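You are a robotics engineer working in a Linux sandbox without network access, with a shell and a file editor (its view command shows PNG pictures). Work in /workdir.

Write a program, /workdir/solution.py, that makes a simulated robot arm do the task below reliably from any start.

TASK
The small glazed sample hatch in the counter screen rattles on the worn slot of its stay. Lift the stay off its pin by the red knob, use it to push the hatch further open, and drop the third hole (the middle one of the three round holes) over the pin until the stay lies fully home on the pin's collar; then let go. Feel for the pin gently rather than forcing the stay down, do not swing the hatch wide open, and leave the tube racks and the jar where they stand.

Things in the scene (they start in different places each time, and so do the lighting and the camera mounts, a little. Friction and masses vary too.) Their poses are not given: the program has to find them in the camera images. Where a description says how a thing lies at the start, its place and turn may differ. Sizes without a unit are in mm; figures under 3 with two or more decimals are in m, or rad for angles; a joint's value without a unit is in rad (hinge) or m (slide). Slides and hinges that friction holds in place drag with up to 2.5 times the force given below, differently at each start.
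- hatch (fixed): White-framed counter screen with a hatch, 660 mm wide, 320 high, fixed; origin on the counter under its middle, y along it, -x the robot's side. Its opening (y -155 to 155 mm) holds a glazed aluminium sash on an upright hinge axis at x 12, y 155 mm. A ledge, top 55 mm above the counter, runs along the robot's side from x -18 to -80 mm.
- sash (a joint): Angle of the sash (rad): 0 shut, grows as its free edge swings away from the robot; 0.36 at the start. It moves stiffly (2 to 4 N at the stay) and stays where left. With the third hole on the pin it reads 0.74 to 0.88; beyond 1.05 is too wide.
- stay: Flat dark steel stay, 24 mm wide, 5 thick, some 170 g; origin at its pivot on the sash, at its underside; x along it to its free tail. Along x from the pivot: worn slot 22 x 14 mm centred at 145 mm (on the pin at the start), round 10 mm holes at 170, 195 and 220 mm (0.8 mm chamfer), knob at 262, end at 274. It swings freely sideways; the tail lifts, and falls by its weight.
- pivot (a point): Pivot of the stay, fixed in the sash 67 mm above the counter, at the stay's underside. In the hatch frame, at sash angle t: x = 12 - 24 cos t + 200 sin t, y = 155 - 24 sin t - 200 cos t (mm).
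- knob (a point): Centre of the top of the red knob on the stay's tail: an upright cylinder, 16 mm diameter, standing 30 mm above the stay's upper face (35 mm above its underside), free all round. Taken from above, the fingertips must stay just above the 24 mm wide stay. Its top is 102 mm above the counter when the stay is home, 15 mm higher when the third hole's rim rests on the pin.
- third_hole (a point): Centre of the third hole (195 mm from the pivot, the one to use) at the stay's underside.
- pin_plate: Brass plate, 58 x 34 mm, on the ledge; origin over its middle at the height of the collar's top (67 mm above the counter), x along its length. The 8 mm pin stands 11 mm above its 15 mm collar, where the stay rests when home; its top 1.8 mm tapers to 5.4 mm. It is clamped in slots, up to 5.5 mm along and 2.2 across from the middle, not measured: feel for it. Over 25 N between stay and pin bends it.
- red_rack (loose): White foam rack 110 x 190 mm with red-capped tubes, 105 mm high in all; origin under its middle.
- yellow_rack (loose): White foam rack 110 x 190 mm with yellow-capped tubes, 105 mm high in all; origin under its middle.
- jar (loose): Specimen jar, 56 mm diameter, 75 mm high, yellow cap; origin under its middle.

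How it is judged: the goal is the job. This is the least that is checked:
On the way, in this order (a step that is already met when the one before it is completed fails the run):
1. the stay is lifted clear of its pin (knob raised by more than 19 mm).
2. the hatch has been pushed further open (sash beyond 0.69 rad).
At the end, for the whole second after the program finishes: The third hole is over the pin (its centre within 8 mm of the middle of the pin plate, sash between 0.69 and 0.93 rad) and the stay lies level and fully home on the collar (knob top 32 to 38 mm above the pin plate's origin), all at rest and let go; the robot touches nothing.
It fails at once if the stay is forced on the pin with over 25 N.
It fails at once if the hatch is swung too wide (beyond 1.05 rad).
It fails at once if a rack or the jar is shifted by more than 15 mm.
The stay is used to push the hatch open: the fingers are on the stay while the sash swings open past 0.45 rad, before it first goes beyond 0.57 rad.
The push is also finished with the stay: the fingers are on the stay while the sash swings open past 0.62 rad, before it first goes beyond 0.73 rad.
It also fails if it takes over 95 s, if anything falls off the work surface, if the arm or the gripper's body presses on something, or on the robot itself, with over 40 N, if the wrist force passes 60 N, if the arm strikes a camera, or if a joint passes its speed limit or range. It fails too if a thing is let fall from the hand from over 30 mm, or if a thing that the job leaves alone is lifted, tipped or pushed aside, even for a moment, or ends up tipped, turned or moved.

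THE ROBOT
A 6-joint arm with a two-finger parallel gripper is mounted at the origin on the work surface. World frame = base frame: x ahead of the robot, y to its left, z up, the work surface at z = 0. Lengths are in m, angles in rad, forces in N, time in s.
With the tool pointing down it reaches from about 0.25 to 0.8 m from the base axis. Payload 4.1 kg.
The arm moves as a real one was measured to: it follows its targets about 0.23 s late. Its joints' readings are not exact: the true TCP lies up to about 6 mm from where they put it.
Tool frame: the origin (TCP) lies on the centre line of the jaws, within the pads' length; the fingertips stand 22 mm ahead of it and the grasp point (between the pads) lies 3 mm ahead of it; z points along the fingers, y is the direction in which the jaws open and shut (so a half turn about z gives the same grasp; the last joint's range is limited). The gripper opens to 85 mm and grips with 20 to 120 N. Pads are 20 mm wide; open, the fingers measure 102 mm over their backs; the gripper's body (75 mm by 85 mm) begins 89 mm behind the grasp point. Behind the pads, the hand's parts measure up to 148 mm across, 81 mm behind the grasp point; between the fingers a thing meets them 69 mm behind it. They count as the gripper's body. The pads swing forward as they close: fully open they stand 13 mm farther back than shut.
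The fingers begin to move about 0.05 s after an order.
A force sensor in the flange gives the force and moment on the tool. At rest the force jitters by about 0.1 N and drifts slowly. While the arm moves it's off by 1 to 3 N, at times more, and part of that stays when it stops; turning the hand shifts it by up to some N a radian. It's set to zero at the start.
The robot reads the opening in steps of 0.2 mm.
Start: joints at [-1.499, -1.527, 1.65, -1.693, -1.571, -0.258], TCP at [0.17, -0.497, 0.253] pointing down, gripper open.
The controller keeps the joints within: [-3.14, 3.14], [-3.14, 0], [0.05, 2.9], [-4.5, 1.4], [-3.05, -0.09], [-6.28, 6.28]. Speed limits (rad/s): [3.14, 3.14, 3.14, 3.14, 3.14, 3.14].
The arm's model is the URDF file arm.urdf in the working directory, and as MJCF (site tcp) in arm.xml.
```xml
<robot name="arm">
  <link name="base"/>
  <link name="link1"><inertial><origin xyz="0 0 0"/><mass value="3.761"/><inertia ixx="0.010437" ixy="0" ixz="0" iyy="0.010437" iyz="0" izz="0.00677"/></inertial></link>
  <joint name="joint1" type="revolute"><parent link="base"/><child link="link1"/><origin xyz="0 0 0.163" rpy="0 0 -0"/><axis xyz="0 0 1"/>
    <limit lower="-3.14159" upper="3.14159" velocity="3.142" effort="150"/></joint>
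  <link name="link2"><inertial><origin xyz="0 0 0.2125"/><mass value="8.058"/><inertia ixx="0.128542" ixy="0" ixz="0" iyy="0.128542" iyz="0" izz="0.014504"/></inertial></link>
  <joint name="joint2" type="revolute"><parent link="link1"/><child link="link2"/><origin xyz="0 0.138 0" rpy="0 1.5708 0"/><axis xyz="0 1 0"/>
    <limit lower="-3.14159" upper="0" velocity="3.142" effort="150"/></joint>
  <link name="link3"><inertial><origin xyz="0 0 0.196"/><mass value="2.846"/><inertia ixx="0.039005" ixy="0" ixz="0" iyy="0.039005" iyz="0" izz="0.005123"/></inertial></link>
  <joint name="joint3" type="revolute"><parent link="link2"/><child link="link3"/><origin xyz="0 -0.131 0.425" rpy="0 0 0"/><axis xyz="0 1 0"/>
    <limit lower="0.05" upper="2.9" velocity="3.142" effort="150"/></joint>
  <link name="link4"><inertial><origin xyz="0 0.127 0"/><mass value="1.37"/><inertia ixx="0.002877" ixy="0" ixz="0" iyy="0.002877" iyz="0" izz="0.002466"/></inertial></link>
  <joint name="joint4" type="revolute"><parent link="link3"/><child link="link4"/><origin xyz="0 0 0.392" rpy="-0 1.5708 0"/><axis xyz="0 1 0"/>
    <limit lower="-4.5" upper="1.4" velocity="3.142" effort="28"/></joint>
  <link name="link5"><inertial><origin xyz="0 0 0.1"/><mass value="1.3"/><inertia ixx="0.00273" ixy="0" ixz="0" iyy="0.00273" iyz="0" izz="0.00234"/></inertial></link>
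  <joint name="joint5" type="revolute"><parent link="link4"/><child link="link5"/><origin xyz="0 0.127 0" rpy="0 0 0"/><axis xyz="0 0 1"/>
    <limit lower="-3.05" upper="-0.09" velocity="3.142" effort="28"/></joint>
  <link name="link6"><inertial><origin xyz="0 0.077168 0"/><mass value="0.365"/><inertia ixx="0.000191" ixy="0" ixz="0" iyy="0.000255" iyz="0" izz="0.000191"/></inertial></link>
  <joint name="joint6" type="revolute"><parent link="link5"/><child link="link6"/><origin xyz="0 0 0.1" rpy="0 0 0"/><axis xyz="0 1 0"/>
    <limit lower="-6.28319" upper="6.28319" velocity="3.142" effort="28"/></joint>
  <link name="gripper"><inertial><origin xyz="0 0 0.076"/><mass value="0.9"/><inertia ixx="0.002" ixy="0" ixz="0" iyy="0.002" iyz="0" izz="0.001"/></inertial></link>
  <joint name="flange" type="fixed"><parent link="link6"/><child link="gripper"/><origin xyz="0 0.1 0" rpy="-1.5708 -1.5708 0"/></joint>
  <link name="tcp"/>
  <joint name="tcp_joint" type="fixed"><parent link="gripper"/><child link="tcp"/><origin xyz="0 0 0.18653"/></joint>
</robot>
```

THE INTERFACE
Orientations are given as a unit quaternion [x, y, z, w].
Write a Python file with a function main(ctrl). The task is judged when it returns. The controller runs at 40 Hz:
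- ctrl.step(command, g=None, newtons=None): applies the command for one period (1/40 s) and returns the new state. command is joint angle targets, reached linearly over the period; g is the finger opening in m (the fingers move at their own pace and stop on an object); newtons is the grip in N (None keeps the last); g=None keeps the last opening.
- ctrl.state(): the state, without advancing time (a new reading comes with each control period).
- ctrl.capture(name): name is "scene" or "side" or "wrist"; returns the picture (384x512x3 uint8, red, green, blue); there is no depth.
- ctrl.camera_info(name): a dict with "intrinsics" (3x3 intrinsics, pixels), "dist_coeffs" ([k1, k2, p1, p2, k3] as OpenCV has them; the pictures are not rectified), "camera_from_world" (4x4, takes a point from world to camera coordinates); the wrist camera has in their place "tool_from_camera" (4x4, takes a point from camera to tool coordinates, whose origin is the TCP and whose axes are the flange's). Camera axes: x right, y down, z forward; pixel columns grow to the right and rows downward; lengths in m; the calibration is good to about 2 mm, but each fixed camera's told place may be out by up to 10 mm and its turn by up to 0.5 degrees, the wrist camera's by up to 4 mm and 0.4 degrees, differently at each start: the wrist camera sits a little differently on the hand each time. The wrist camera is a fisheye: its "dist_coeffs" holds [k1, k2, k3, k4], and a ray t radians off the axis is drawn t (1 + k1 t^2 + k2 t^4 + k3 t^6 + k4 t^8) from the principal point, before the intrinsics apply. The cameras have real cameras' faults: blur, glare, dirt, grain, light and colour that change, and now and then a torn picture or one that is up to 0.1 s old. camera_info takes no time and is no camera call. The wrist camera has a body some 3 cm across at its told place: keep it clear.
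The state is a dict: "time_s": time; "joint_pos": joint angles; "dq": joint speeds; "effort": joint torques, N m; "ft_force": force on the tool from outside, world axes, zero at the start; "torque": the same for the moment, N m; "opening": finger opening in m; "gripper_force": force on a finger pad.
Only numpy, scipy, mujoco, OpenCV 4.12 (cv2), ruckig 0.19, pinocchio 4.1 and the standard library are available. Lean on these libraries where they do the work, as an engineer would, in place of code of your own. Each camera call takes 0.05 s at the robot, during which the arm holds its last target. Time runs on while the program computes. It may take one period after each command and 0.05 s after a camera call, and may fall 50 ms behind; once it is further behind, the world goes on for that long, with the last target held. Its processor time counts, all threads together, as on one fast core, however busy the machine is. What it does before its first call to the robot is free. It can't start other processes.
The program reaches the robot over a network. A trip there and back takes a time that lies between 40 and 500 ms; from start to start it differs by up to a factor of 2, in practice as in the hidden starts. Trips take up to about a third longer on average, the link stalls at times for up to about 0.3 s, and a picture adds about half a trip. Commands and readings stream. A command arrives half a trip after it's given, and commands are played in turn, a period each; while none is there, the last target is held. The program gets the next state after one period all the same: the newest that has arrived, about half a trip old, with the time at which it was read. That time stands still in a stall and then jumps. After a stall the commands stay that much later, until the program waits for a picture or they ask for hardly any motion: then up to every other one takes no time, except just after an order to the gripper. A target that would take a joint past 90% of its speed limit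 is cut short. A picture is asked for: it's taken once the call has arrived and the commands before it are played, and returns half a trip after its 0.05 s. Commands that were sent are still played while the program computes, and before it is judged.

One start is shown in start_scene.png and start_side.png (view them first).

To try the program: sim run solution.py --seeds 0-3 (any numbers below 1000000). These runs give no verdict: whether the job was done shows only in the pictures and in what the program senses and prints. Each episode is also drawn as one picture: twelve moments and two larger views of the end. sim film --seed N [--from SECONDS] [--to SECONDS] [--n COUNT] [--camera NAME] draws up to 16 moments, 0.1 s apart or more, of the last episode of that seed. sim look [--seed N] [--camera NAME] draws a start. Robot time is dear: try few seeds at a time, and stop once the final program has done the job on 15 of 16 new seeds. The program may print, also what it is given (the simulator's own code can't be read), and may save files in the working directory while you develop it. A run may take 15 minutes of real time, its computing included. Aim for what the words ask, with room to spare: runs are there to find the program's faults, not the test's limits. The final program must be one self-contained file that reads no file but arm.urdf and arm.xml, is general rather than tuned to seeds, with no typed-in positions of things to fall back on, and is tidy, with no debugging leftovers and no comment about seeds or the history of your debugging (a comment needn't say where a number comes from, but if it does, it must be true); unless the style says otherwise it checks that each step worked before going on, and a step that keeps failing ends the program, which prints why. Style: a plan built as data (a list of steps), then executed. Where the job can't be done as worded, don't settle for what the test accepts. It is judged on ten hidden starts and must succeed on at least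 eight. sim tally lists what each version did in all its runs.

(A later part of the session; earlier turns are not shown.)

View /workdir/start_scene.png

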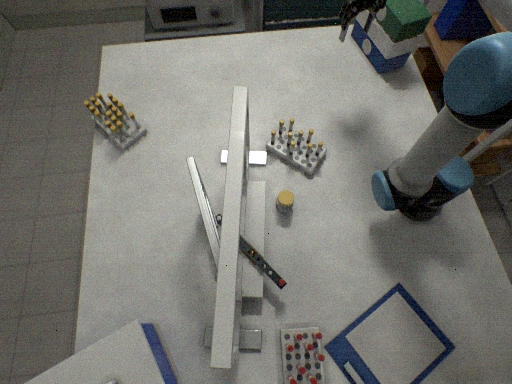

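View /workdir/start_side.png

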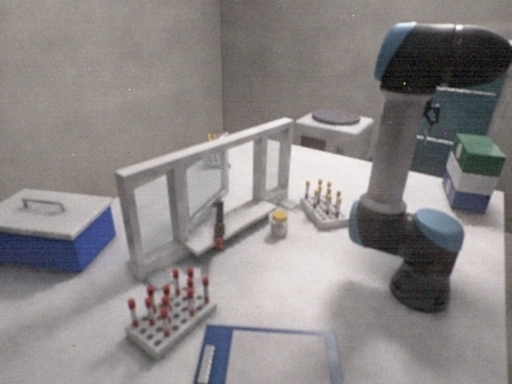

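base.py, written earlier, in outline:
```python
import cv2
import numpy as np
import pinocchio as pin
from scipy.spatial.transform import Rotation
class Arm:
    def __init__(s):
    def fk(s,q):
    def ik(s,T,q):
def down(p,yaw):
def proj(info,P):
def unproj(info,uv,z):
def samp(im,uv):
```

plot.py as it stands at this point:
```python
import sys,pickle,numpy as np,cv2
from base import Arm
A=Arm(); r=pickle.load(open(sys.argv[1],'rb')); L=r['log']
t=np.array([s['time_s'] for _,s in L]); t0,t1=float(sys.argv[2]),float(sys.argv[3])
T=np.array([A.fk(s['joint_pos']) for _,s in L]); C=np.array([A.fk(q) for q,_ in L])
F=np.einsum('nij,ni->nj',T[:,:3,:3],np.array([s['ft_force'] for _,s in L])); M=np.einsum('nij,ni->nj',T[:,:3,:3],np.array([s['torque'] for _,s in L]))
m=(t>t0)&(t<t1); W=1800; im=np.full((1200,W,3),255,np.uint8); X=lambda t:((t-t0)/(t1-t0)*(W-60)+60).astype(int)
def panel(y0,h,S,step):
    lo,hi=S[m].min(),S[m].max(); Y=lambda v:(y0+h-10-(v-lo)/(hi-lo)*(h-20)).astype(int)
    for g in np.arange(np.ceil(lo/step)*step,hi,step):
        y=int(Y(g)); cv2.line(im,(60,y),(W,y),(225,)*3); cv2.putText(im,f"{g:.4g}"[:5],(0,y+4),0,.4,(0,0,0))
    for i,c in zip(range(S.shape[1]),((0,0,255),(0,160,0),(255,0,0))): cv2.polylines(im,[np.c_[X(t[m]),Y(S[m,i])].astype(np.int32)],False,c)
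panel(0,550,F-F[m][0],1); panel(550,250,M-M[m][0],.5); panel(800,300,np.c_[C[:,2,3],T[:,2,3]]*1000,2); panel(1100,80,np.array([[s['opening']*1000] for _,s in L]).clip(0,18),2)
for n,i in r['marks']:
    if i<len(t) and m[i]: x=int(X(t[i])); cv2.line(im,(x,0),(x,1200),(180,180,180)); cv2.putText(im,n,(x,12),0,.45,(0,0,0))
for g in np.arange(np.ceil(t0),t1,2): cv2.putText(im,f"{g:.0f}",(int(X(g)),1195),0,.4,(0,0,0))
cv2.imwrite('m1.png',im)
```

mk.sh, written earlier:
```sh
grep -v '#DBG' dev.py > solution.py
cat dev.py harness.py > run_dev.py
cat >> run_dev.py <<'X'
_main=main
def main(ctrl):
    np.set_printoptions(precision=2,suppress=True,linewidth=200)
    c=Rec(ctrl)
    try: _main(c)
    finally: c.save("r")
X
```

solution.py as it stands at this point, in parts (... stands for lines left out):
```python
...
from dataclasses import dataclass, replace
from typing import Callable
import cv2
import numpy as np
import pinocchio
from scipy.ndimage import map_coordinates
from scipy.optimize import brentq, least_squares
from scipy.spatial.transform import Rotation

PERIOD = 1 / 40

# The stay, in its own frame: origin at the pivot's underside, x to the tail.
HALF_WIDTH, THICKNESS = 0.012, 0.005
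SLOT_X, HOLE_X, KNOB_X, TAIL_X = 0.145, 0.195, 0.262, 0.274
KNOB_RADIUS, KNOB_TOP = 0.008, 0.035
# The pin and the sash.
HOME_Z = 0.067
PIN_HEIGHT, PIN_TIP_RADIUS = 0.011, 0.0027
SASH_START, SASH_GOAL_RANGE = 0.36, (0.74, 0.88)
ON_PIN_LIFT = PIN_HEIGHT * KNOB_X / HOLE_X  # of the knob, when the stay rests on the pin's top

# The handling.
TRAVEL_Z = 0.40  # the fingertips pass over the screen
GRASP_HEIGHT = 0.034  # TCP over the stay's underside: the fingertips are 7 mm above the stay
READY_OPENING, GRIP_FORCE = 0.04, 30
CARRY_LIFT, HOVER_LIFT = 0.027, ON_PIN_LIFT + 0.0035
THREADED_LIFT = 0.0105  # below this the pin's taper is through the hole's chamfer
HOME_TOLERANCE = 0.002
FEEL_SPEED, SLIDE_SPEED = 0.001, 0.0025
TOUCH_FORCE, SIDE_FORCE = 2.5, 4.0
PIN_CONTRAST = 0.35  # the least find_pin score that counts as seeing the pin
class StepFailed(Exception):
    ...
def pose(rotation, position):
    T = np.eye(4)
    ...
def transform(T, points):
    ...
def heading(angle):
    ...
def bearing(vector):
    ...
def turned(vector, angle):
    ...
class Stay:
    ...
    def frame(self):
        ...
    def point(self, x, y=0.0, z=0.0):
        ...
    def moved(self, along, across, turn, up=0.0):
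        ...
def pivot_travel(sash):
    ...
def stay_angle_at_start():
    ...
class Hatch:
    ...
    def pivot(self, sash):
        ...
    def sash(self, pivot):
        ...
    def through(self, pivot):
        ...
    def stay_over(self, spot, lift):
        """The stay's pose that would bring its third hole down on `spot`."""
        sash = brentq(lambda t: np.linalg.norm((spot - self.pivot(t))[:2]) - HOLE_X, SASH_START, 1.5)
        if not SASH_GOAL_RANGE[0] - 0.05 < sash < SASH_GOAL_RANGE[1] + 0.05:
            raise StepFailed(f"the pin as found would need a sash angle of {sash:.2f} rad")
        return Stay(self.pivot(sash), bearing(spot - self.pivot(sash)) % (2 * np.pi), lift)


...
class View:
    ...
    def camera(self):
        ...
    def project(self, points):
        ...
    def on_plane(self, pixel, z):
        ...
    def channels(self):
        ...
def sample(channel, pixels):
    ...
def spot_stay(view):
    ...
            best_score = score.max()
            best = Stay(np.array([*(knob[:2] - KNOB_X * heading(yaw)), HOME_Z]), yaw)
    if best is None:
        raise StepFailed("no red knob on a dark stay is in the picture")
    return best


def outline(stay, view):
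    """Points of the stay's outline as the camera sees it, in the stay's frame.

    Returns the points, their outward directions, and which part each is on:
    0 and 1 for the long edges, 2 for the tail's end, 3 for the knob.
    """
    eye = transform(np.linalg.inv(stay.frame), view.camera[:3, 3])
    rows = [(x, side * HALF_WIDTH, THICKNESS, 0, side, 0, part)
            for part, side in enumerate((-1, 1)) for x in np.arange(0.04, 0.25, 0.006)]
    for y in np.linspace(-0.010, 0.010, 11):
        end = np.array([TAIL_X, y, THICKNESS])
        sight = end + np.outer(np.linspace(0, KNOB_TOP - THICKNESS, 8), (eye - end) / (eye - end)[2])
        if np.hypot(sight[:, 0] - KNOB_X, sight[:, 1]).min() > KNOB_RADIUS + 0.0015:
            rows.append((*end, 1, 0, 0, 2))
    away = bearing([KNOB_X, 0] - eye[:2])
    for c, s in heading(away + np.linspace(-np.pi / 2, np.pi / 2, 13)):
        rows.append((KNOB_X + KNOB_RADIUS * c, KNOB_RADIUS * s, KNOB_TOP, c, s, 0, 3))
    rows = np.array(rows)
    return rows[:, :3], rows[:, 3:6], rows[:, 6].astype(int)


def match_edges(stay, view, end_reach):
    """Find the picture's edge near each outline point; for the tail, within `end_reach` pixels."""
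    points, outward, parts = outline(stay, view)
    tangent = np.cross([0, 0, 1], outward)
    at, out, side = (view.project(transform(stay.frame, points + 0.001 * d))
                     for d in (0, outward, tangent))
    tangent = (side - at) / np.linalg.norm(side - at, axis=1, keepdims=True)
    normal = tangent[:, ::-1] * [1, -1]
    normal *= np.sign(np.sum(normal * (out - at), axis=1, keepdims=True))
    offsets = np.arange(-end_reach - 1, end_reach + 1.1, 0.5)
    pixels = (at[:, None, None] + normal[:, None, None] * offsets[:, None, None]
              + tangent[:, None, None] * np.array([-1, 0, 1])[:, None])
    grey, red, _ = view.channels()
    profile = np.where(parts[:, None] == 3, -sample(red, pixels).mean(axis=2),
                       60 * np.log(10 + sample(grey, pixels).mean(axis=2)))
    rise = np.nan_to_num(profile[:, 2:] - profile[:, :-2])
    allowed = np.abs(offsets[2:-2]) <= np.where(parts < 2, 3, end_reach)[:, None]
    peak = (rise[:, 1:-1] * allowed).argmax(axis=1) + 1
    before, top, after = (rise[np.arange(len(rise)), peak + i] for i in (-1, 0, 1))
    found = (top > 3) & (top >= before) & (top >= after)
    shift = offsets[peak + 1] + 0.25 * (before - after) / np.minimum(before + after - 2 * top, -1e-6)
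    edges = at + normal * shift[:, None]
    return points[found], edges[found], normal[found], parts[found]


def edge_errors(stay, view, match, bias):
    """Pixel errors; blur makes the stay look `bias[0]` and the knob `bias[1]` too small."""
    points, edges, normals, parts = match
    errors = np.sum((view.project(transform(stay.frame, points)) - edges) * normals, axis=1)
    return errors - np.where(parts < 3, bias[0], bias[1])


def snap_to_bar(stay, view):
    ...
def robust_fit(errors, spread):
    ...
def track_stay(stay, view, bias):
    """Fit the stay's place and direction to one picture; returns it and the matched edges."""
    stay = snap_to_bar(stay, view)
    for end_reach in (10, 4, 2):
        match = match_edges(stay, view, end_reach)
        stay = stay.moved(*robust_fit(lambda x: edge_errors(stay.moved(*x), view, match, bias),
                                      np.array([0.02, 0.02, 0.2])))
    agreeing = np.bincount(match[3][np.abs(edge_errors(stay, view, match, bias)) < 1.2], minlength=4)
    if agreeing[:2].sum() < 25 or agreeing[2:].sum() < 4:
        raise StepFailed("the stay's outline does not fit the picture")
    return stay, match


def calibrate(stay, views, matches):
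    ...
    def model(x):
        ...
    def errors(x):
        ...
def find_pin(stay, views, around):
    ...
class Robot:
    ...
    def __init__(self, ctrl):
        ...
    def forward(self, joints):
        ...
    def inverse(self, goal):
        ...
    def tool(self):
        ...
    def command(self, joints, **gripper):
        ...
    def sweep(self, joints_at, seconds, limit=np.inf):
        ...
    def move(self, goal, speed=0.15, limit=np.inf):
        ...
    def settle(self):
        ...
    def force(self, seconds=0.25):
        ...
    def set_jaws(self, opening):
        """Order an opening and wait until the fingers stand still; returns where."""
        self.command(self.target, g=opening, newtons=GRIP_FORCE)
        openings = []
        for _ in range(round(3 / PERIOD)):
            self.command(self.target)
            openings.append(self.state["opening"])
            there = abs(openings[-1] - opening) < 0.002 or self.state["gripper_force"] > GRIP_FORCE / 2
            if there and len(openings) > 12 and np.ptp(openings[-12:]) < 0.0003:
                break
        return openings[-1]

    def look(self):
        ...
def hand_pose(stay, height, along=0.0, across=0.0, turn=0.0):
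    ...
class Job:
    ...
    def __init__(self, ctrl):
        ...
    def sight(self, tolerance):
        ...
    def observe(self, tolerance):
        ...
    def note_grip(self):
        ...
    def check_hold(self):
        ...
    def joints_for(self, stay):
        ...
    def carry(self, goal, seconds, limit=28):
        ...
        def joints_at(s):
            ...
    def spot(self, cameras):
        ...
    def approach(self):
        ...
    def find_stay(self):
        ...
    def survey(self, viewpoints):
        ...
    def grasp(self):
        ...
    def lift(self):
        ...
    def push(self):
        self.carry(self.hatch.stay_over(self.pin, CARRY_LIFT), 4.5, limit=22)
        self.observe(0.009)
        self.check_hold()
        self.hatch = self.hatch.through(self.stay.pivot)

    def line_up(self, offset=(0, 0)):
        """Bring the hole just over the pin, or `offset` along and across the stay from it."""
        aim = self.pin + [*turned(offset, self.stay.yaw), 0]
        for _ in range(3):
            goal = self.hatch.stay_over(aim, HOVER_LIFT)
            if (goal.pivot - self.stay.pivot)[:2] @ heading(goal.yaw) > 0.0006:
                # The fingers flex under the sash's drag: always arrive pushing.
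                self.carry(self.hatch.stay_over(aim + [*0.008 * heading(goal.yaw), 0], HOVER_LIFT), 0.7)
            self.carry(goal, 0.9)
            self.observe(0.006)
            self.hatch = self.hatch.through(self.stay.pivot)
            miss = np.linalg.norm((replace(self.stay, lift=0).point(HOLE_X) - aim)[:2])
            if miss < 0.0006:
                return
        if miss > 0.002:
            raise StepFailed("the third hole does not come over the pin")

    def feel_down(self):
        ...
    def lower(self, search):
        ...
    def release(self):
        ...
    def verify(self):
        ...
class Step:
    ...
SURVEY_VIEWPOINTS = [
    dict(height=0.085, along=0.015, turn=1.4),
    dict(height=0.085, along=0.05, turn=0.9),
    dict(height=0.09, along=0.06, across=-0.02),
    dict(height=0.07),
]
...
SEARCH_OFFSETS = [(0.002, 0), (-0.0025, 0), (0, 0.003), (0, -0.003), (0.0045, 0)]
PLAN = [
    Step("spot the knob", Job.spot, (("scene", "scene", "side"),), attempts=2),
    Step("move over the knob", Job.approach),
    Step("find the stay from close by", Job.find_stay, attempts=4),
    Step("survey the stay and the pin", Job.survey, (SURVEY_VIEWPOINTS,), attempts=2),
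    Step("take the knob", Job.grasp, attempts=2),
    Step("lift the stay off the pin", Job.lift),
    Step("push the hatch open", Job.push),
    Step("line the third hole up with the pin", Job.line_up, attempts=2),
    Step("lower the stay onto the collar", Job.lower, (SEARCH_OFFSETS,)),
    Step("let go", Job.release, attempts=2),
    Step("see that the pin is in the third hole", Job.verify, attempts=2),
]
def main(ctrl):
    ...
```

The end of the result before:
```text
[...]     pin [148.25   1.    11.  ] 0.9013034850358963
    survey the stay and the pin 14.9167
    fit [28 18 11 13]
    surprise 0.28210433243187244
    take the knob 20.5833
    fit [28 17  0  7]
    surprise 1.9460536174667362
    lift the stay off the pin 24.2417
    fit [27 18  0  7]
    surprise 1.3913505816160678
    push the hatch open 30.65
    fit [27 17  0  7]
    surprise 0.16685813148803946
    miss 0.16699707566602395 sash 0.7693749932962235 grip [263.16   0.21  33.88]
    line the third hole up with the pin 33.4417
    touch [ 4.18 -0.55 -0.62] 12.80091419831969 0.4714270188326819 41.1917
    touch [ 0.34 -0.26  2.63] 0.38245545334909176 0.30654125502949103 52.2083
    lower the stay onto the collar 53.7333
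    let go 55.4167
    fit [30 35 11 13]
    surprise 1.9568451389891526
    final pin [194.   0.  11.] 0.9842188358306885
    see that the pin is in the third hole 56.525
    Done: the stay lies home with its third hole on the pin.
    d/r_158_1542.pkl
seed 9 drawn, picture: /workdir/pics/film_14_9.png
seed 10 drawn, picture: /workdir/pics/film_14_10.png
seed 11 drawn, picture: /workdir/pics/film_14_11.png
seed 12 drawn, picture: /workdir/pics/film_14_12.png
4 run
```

```bash
cd /workdir; python3 -c "
import pickle,cv2,numpy as np
L=[]
for f,ids in (('219_1398',(7,9)),('368_1362',(9,)),('141_1416',(9,)),('158_1542',(9,))):
    r=pickle.load(open(f'd/r_{f}.pkl','rb'))
    for i in ids:
        c=r['im'][i][2][190:255,0:280,::-1]; c=(255*(c/ np.percentile(c,99.5)).clip(0,1)**0.7).astype(np.uint8)
        L.append(cv2.resize(c,None,fx=5,fy=5,interpolation=cv2.INTER_CUBIC))
cv2.imwrite('m1.png',np.vstack(L))
"
```

View /workdir/m1.png

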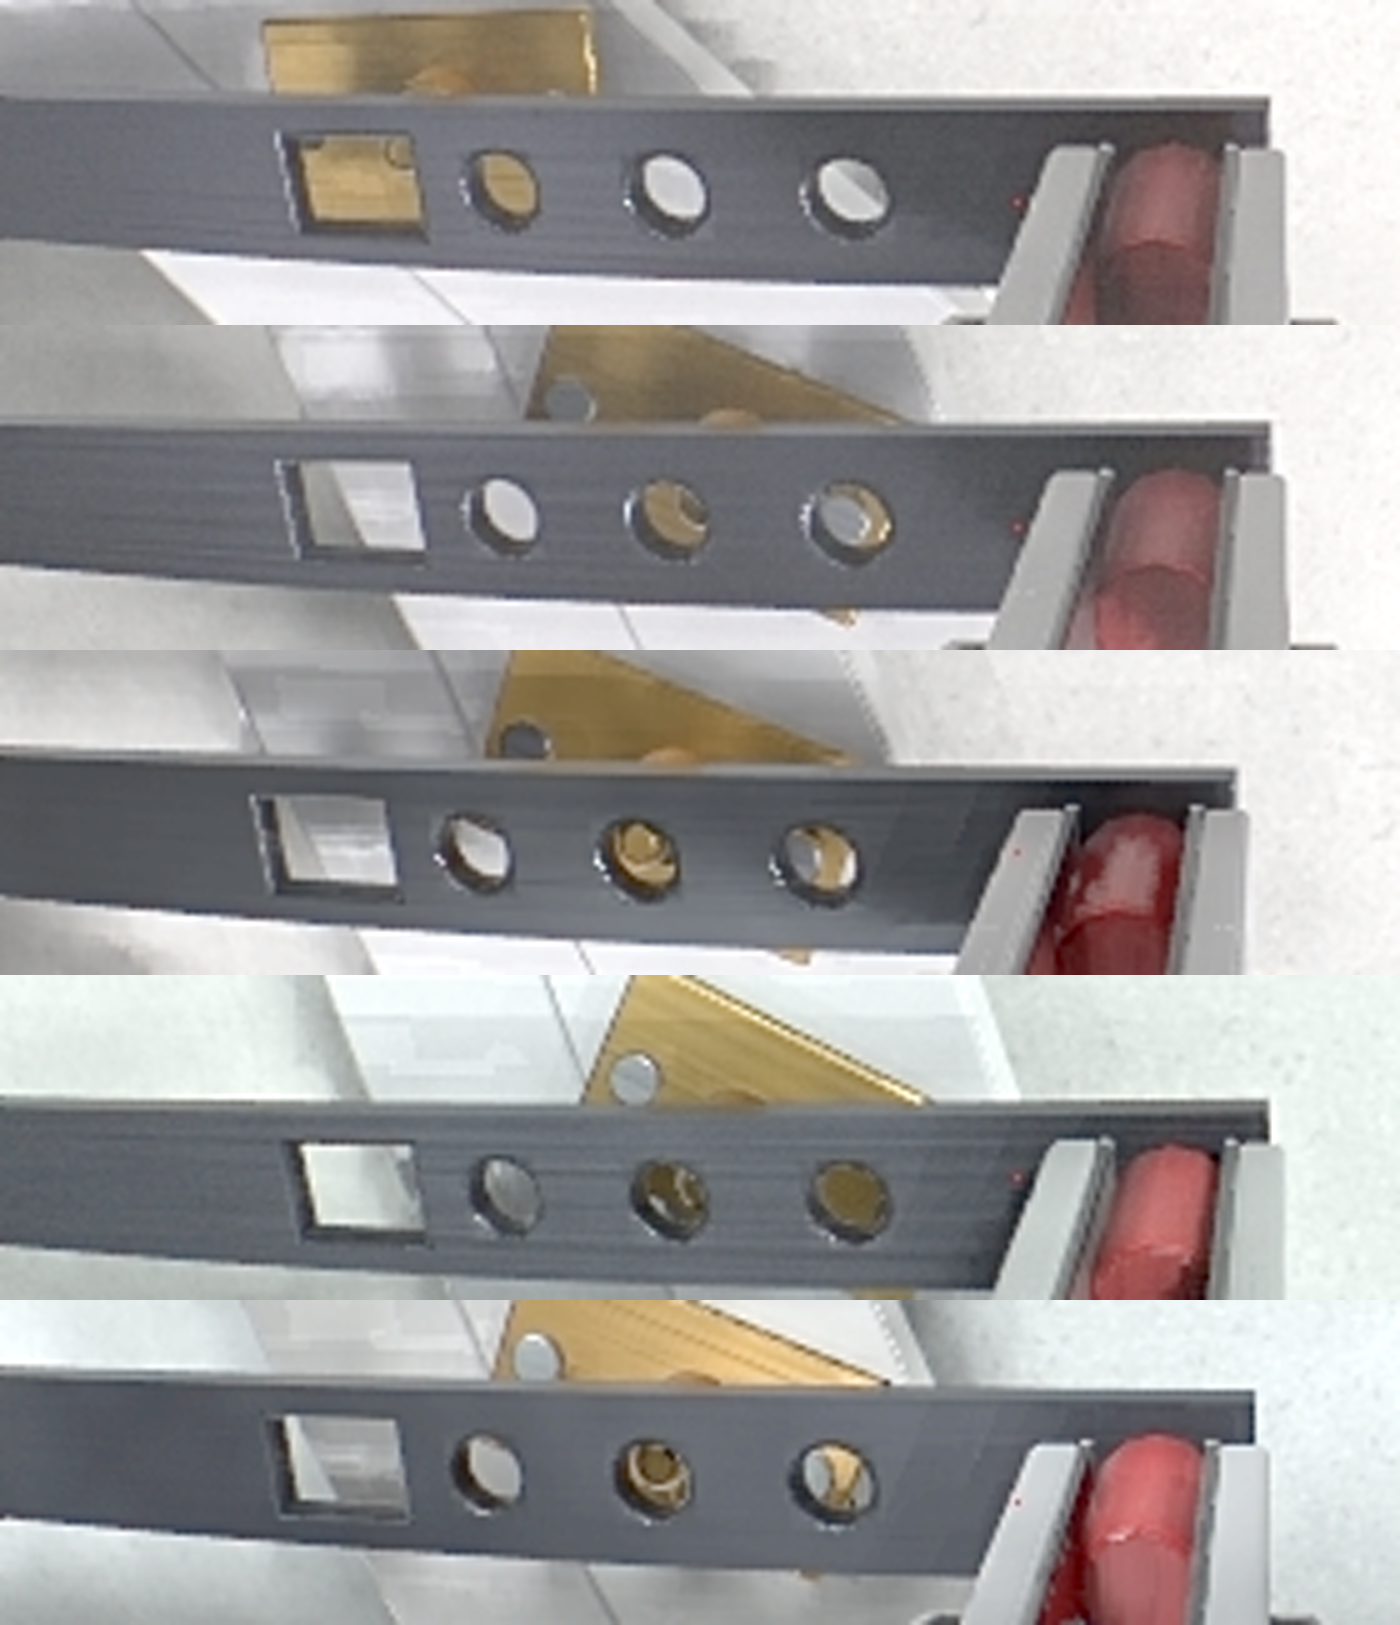

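```bash
cd /workdir; python3 - <<'E'
s=open('dev.py').read()
a=s.index('def outline('); b=s.index('def match_edges')
s=s[:a]+'''def tail_outline(eye):
    """The tail's end, where the knob does not hide it, and the far rim of the knob's top."""
    rows = []
    for y in np.linspace(-0.010, 0.010, 11):
        end = np.array([TAIL_X, y, THICKNESS])
        sight = end + np.outer(np.linspace(0, KNOB_TOP - THICKNESS, 8), (eye - end) / (eye - end)[2])
        if np.hypot(sight[:, 0] - KNOB_X, sight[:, 1]).min() > KNOB_RADIUS + 0.0015:
            rows.append((*end, 1, 0, 0, CROSS_EDGE))
    away = bearing([KNOB_X, 0] - eye[:2])
    for c, s in heading(away + np.linspace(-np.pi / 2, np.pi / 2, 13)):
        rows.append((KNOB_X + KNOB_RADIUS * c, KNOB_RADIUS * s, KNOB_TOP, c, s, 0, KNOB_RIM))
    return rows


def hole_outline(eye):
    """The ends of the slot and of the holes, as light comes through them."""
    rims = [(SLOT_X + side * SLOT_LENGTH / 2, y, -side, 0)
            for side in (-1, 1) for y in np.linspace(-0.004, 0.004, 6)]
    rims += [(x + HOLE_RADIUS * c, HOLE_RADIUS * s, -c, -s) for x in HOLES_X
             for c, s in heading(np.add.outer([0, np.pi], [-0.3, 0, 0.3]).ravel())]
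    rows = []
    for x, y, *outward in rims:
        wall_in_sight = (eye[:2] - [x, y]) @ outward > 0
        rows.append((x, y, CHAMFER if wall_in_sight else THICKNESS - CHAMFER, *outward, 0, CROSS_EDGE))
    return rows


def outline(stay, view):
    """Points of the stay's outline, in its frame; their outward directions; their parts.

    The tail marks the stay's place lengthwise.  When the stay is lifted, the
    fingers hide the tail, and the holes, then bright, serve instead.
    """
    eye = transform(np.linalg.inv(stay.frame), view.camera[:3, 3])
    rows = [(x, side * HALF_WIDTH, THICKNESS, 0, side, 0, LONG_EDGE)
            for side in (-1, 1) for x in np.arange(0.04, 0.25, 0.006)]
    rows = np.array(rows + (hole_outline(eye) if stay.lift > 0 else tail_outline(eye)))
    return rows[:, :3], rows[:, 3:6], rows[:, 6].astype(int)


'''+s[b:]
s=s.replace('''KNOB_RADIUS, KNOB_TOP = 0.008, 0.035
''','''SLOT_LENGTH, HOLES_X, HOLE_RADIUS, CHAMFER = 0.022, (0.170, 0.195, 0.220), 0.005, 0.0008
KNOB_RADIUS, KNOB_TOP = 0.008, 0.035
LONG_EDGE, CROSS_EDGE, KNOB_RIM = range(3)  # the parts of its outline
''')
s=s.replace("parts[:, None] == 3","parts[:, None] == KNOB_RIM").replace("np.where(parts < 2, 3, end_reach)","np.where(parts == LONG_EDGE, 3, end_reach)").replace("np.where(parts < 3, bias[0], bias[1])","np.where(parts == KNOB_RIM, bias[1], bias[0])")
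s=s.replace("minlength=4","minlength=3").replace("if agreeing[:2].sum() < 25 or agreeing[2:].sum() < 4:","if agreeing[LONG_EDGE] < 25 or agreeing[CROSS_EDGE] + agreeing[KNOB_RIM] < 8:")
s=s.replace('''each outline point; for the tail, within `end_reach` pixels.''','''each outline point: lengthwise, within `end_reach` pixels.''')
s=s.replace("for end_reach in (10, 4, 2):","for end_reach in (4, 3, 2) if stay.lift > 0 else (10, 4, 2):")
s=s.replace('''        if not SASH_GOAL_RANGE[0] - 0.05 < sash < SASH_GOAL_RANGE[1] + 0.05:
            raise StepFailed(f"the pin as found would need a sash angle of {sash:.2f} rad")
''','')
s=s.replace('''        self.carry(self.hatch.stay_over(self.pin, CARRY_LIFT), 4.5, limit=22)
''','''        goal = self.hatch.stay_over(self.pin, CARRY_LIFT)
        sash = self.hatch.sash(goal.pivot)
        if not SASH_GOAL_RANGE[0] - 0.05 < sash < SASH_GOAL_RANGE[1] + 0.05:
            raise StepFailed(f"the pin as found would need a sash angle of {sash:.2f} rad")
        self.carry(goal, 4.5, limit=22)
''')
s=s.replace("The fingers flex under the sash's drag","The arm gives under the sash's drag").replace("*0.008 * heading","*0.005 * heading")
open('dev.py','w').write(s)
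E
sh mk.sh; cat > t3.py <<'E'
from dev import *
import dev,pickle,glob,io,contextlib
from base import Arm
A=Arm(); np.set_printoptions(precision=2,suppress=True,linewidth=200)
for f in sorted(glob.glob('d/r_*')):
  r=pickle.load(open(f,'rb')); I=r['info']['wrist']; print(f)
  V=[View(im,I,A.fk(r['log'][i][1]['joint_pos']),I['tool_from_camera']) for n,i,im in r['im'][1:]]
  TG=[A.fk(r['log'][i][0]) for n,i,im in r['im'][1:]]
  with contextlib.redirect_stdout(io.StringIO()):
    B=[0,1]; s0,_=track_stay(spot_stay(V[0]),V[0],B)
    s,W,b=calibrate(s0,V[:5],[track_stay(s0,v,B)[1] for v in V[:5]]); p,_=find_pin(s,W,SLOT_X)
    V=[replace(v,mount=W[0].mount) for v in V]
    s,_=track_stay(s,V[5],b); P=s.point(*p)
  G=np.linalg.inv(s.frame)@hand_pose(s,GRASP_HEIGHT)
  for v,tg in zip(V[6:],TG[6:]):
    F=v.tool@np.linalg.inv(G); lift=F[2,0]*KNOB_X
    if lift<0.01: continue
    h=Stay(F[:3,3],bearing(F[:2,0]),lift)
    with contextlib.redirect_stdout(io.StringIO()) as o: h2,m=track_stay(h,v,b)
    e=edge_errors(h2,v,m,b)[m[3]==1]
    print(o.getvalue().strip(),(np.linalg.inv(h2.frame)@v.tool)[:3,3]*1000,'pin',transform(np.linalg.inv(replace(h2,lift=0).frame),P)*1000,'sag',(np.linalg.inv(F)[:3,:3]@(v.tool-tg)[:3,3])*1000,np.median(abs(e)).round(2))
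  print(e.round(1))
E
python3 t3.py
```

```text
d/r_141_1416.pkl
fit [44 23  0] [262.54  -1.05  33.94] pin [140.24  -1.73  11.41] sag [ 0.48 -0.   -0.15] 0.43
fit [50 29  0] [262.37   0.49  33.96] pin [194.74   1.45  11.91] sag [ 0.75 -0.1  -0.4 ] 0.32
fit [44 21  0] [262.64   0.45  33.95] pin [197.28   0.06  11.92] sag [ 0.79 -0.11 -0.44] 0.28
fit [43 21  0] [262.63   0.46  33.95] pin [197.28   0.07  11.9 ] sag [ 0.78 -0.1  -0.43] 0.25
fit [44 28  0] [262.44   0.56  33.97] pin [192.95   0.22  11.86] sag [ 0.74 -0.06 -0.41] 0.32
fit [43 17  0] [262.63   0.52  33.95] pin [197.3    0.08  11.9 ] sag [ 0.74 -0.07 -0.43] 0.25
fit [44 18  0] [262.65   0.54  33.95] pin [197.31   0.11  11.86] sag [ 0.75 -0.08 -0.41] 0.23
fit [44 17  0] [262.68   0.53  33.95] pin [197.33   0.09  11.87] sag [ 0.76 -0.07 -0.41] 0.25
fit [44 17  0] [262.66   0.53  33.95] pin [197.33   0.09  11.86] sag [ 0.75 -0.07 -0.41] 0.28
fit [44 18  0] [262.65   0.55  33.95] pin [197.36   0.11  11.83] sag [ 0.72 -0.07 -0.38] 0.27
fit [44 18  0] [262.65   0.55  33.95] pin [197.3   0.1  11.9] sag [ 0.76 -0.07 -0.44] 0.22
[ 0.3  0.1  0.3  0.3  0.2  0.4  0.2  0.3 -1.4  0.3  1.2  0.3 -0.2 -0.1  0.1 -1.8 -0.2 -0.1 -0.  -0. ]
d/r_158_1542.pkl
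fit [46 24  0] [261.98   0.17  34.  ] pin [148.41   0.98  10.96] sag [-0.16  0.05 -0.02] 0.2
fit [46 30  0] [261.87   0.3   34.01] pin [192.08  -0.77  11.93] sag [ 0.68 -0.01 -0.44] 0.15
fit [42 29  0] [261.89   0.28  34.01] pin [193.06   0.29  11.96] sag [ 0.67 -0.01 -0.42] 0.18
[ 0.2  0.4  0.4  0.2  0.5  0.4  0.4  0.1  0.2  0.1  0.1  0.2  0.   0.   0.  -0.   0.1  0.2 -2.1  0.2  0.4  0.2  0.2  0.2  0.2  0.1  0.2  0.  -0.1  0. ]
d/r_219_1398.pkl
fit [44 29  0] [262.54   0.19  33.94] pin [149.36   2.1   11.25] sag [ 0.14  0.02 -0.14] 0.25
fit [46 30  0] [262.39   0.31  33.96] pin [194.52   0.63  11.83] sag [ 0.59 -0.08 -0.4 ] 0.15
fit [51 28  0] [262.39   0.36  33.97] pin [197.06   0.08  11.78] sag [ 0.6  -0.07 -0.4 ] 0.15
fit [50 30  0] [262.36   0.31  33.97] pin [195.06   0.07  11.76] sag [ 0.6  -0.08 -0.4 ] 0.17
[ 0.3  0.1  0.4  0.2  0.2  0.3  0.  -0.3 -0.1 -0.  -0.3 -0.  -0.3 -0.3 -0.1  0.1  0.1  0.1 -0.1  0.1  0.3 -0.1 -0.  -0.1  0.5  0.6  0.3 -0.6 -0.5 -0.2]
d/r_368_1362.pkl
fit [47 24  0] [262.28   0.13  33.97] pin [147.27   1.71  11.49] sag [ 0.41  0.03 -0.25] 0.24
fit [53 30  0] [262.14   0.46  33.98] pin [192.04  -0.36  11.87] sag [ 0.65 -0.05 -0.42] 0.1
fit [53 28  0] [262.19   0.46  33.99] pin [192.38   0.28  11.93] sag [ 0.65 -0.03 -0.39] 0.09
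[ 0.   0.1  0.1 -0.   0.2  0.1  0.   0.1  0.3 -0.   0.1 -0.1  0.1 -0.1 -0.1  0.   0.1  0.  -0.  -2.  -2.1  0.1  0.1  0.1  0.3  0.2  0.5  0.3 -0.3 -0.2]
```

```bash
cd /workdir; mkdir -p d/old; mv d/r_* d/old; sim run run_dev.py --seeds 10,11,13,14 | grep -v -E "^    (fit|spot|move|find)"
```

```text
seed 10: ran (58.16 s, 0.21 s of it while the program computed)
  peaks (forces smoothed over 0.04 s; joint_speed as a share of its limit): {'wrist_N': 12.31, 'joint_speed': 0.52}
  printed:
    surprise 3.1802653287439258
    surprise 3.093756439753838
    surprise 2.072060303009142
    surprise 0.7608008203943162
    cal [  2.6   0.8 -14.   -6.6   2.2  -2.7  -0.7  -2.4   1.5  14.4   7.1 715.5] 0.9849246231155779
    pin [147.5    1.75  11.  ] 0.7681830674409866
    survey the stay and the pin 16.225
    surprise 0.367785080544648
    take the knob 22.7333
    surprise 0.3261723169744243
    lift the stay off the pin 26.7917
    surprise 0.8212056950445441
    push the hatch open 33.2917
    surprise 0.0173617139671307
    miss 0.01718563812821396 sash 0.7868155719705094 grip [261.05   0.59  34.1 ]
    line the third hole up with the pin 36.1917
    touch [-0.09 -0.55  2.65] 0.1815638269949767 0.3770766475080234 51.975
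    lower the stay onto the collar 53.4917
    let go, attempt 1: the fingers do not open
    let go 55.2667
    surprise 0.1465329313344188
    final pin [195.5  -0.5  11. ] 0.952770471572876
    see that the pin is in the third hole 56.575
    Done: the stay lies home with its third hole on the pin.
    d/r_366_1431.pkl
seed 11: ran (55.99 s, 0.26 s of it while the program computed)
  peaks (forces smoothed over 0.04 s; joint_speed as a share of its limit): {'wrist_N': 10.82, 'joint_speed': 0.53}
  printed:
    surprise 3.2241766688161673
    surprise 2.4522409669605723
    surprise 1.7271623504857168
    surprise 0.48832478861112427
    cal [  -2.5    1.7   -9.9   -6.9   -0.1   -3.3   -0.7   -0.6   -6.8   11.  -341.3  466.6] 0.982051282051282
    pin [140.25  -1.5   11.  ] 0.9114400297403336
    survey the stay and the pin 15.475
    surprise 0.37422686106457964
    take the knob 21.4667
    surprise 0.6586603332893713
    lift the stay off the pin 25.3583
    surprise 1.4250756912851776
    push the hatch open 31.7417
    surprise 0.029409542322520518
    miss 0.029336135398453457 sash 0.8610359434192946 grip [261.33   0.4   34.07]
    line the third hole up with the pin 34.5417
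    touch [ 0.12 -1.12  2.56] 0.19550827128863035 0.31602109180167703 50.25
    lower the stay onto the collar 51.7667
    let go 53.4167
    surprise 0.39636412819350486
    final pin [195.25  -1.25  11.  ] 0.9615210294723511
    see that the pin is in the third hole 54.5083
    Done: the stay lies home with its third hole on the pin.
    d/r_122_1488.pkl
seed 13: ran (57.55 s, 0.17 s of it while the program computed)
  peaks (forces smoothed over 0.04 s; joint_speed as a share of its limit): {'wrist_N': 10.59, 'joint_speed': 0.52}
  printed:
    surprise 3.8347689790339112
    surprise 2.1692164021039844
    surprise 1.022134434269016
    surprise 0.35964845068030155
    cal [ -3.2  -1.   -7.   -2.4  -0.4  -1.   -1.1  -5.6  -9.1   7.5 -51.5 685.2] 0.9699453551912568
    pin [142.25   0.25  11.  ] 0.7996139079332352
    survey the stay and the pin 16.0333
    surprise 0.3200667588771776
    take the knob 22.4583
    surprise 0.6626185524295772
    lift the stay off the pin 26.4417
    surprise 1.3319715589055503
    push the hatch open 32.8833
    surprise 0.07941687471174393
    miss 0.07937539392664633 sash 0.8330287009485444 grip [261.3    0.25  34.07]
    line the third hole up with the pin 35.7833
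    touch [-0.65  0.13  2.73] 0.1461603483369324 0.3166731688499791 51.525
    lower the stay onto the collar 53.05
    let go 54.7417
    surprise 0.3467346370051542
    final pin [194.75  -0.5   11.  ] 0.9570221304893494
    see that the pin is in the third hole 56.0167
    Done: the stay lies home with its third hole on the pin.
    d/r_416_1441.pkl
seed 14: ran (56.11 s, 0.26 s of it while the program computed)
  peaks (forces smoothed over 0.04 s; joint_speed as a share of its limit): {'wrist_N': 11.0, 'joint_speed': 0.52}
  printed:
    surprise 1.7622388738328776
    surprise 1.2695876967655464
    surprise 1.1512662908324034
    surprise 0.4082617892630628
    cal [  -1.     0.9  -11.2   -2.5   -1.6   -1.3   -1.2   -0.8    2.9   11.3 -418.1  836.5] 0.989501312335958
    pin [148.25   0.5   11.  ] 0.917337492108345
    survey the stay and the pin 15.675
    surprise 0.22432329901450174
    take the knob 22.025
    surprise 0.24547482347003216
    lift the stay off the pin 25.0833
    surprise 1.1465207737196463
    push the hatch open 31.5333
    surprise 0.0028710884956672546
    miss 0.0026868143841650605 sash 0.7910584216154137 grip [260.62  -0.39  34.14]
    line the third hole up with the pin 34.325
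    touch [-0.58 -0.05  2.86] 0.10289556036747764 0.2734083808805243 50.125
    lower the stay onto the collar 51.65
    let go 53.35
    surprise 0.6781698782821743
    final pin [195.75   0.    11.  ] 0.9686269760131836
    see that the pin is in the third hole 54.5667
    Done: the stay lies home with its third hole on the pin.
    d/r_121_1508.pkl
seed 10 drawn, picture: /workdir/pics/film_18_10.png
seed 11 drawn, picture: /workdir/pics/film_18_11.png
seed 13 drawn, picture: /workdir/pics/film_18_13.png
seed 14 drawn, picture: /workdir/pics/film_18_14.png
4 run
```

```bash
cd /workdir; python3 - <<'E'
s=open('dev.py').read()
s=s.replace('''            there = abs(openings[-1] - opening) < 0.002 or self.state["gripper_force"] > GRIP_FORCE / 2
''','''            gripping = opening == 0 and self.state["gripper_force"] > GRIP_FORCE / 2
            there = gripping or abs(openings[-1] - opening) < 0.002
''')
open('dev.py','w').write(s)
E
python3 plot.py d/r_366_1431.pkl 19 57; sim film --seed 10 --from 20 --to 56 --n 12 --camera side
```

View /workdir/m1.png

```text
picture: /workdir/pics/part_0_10.png
```

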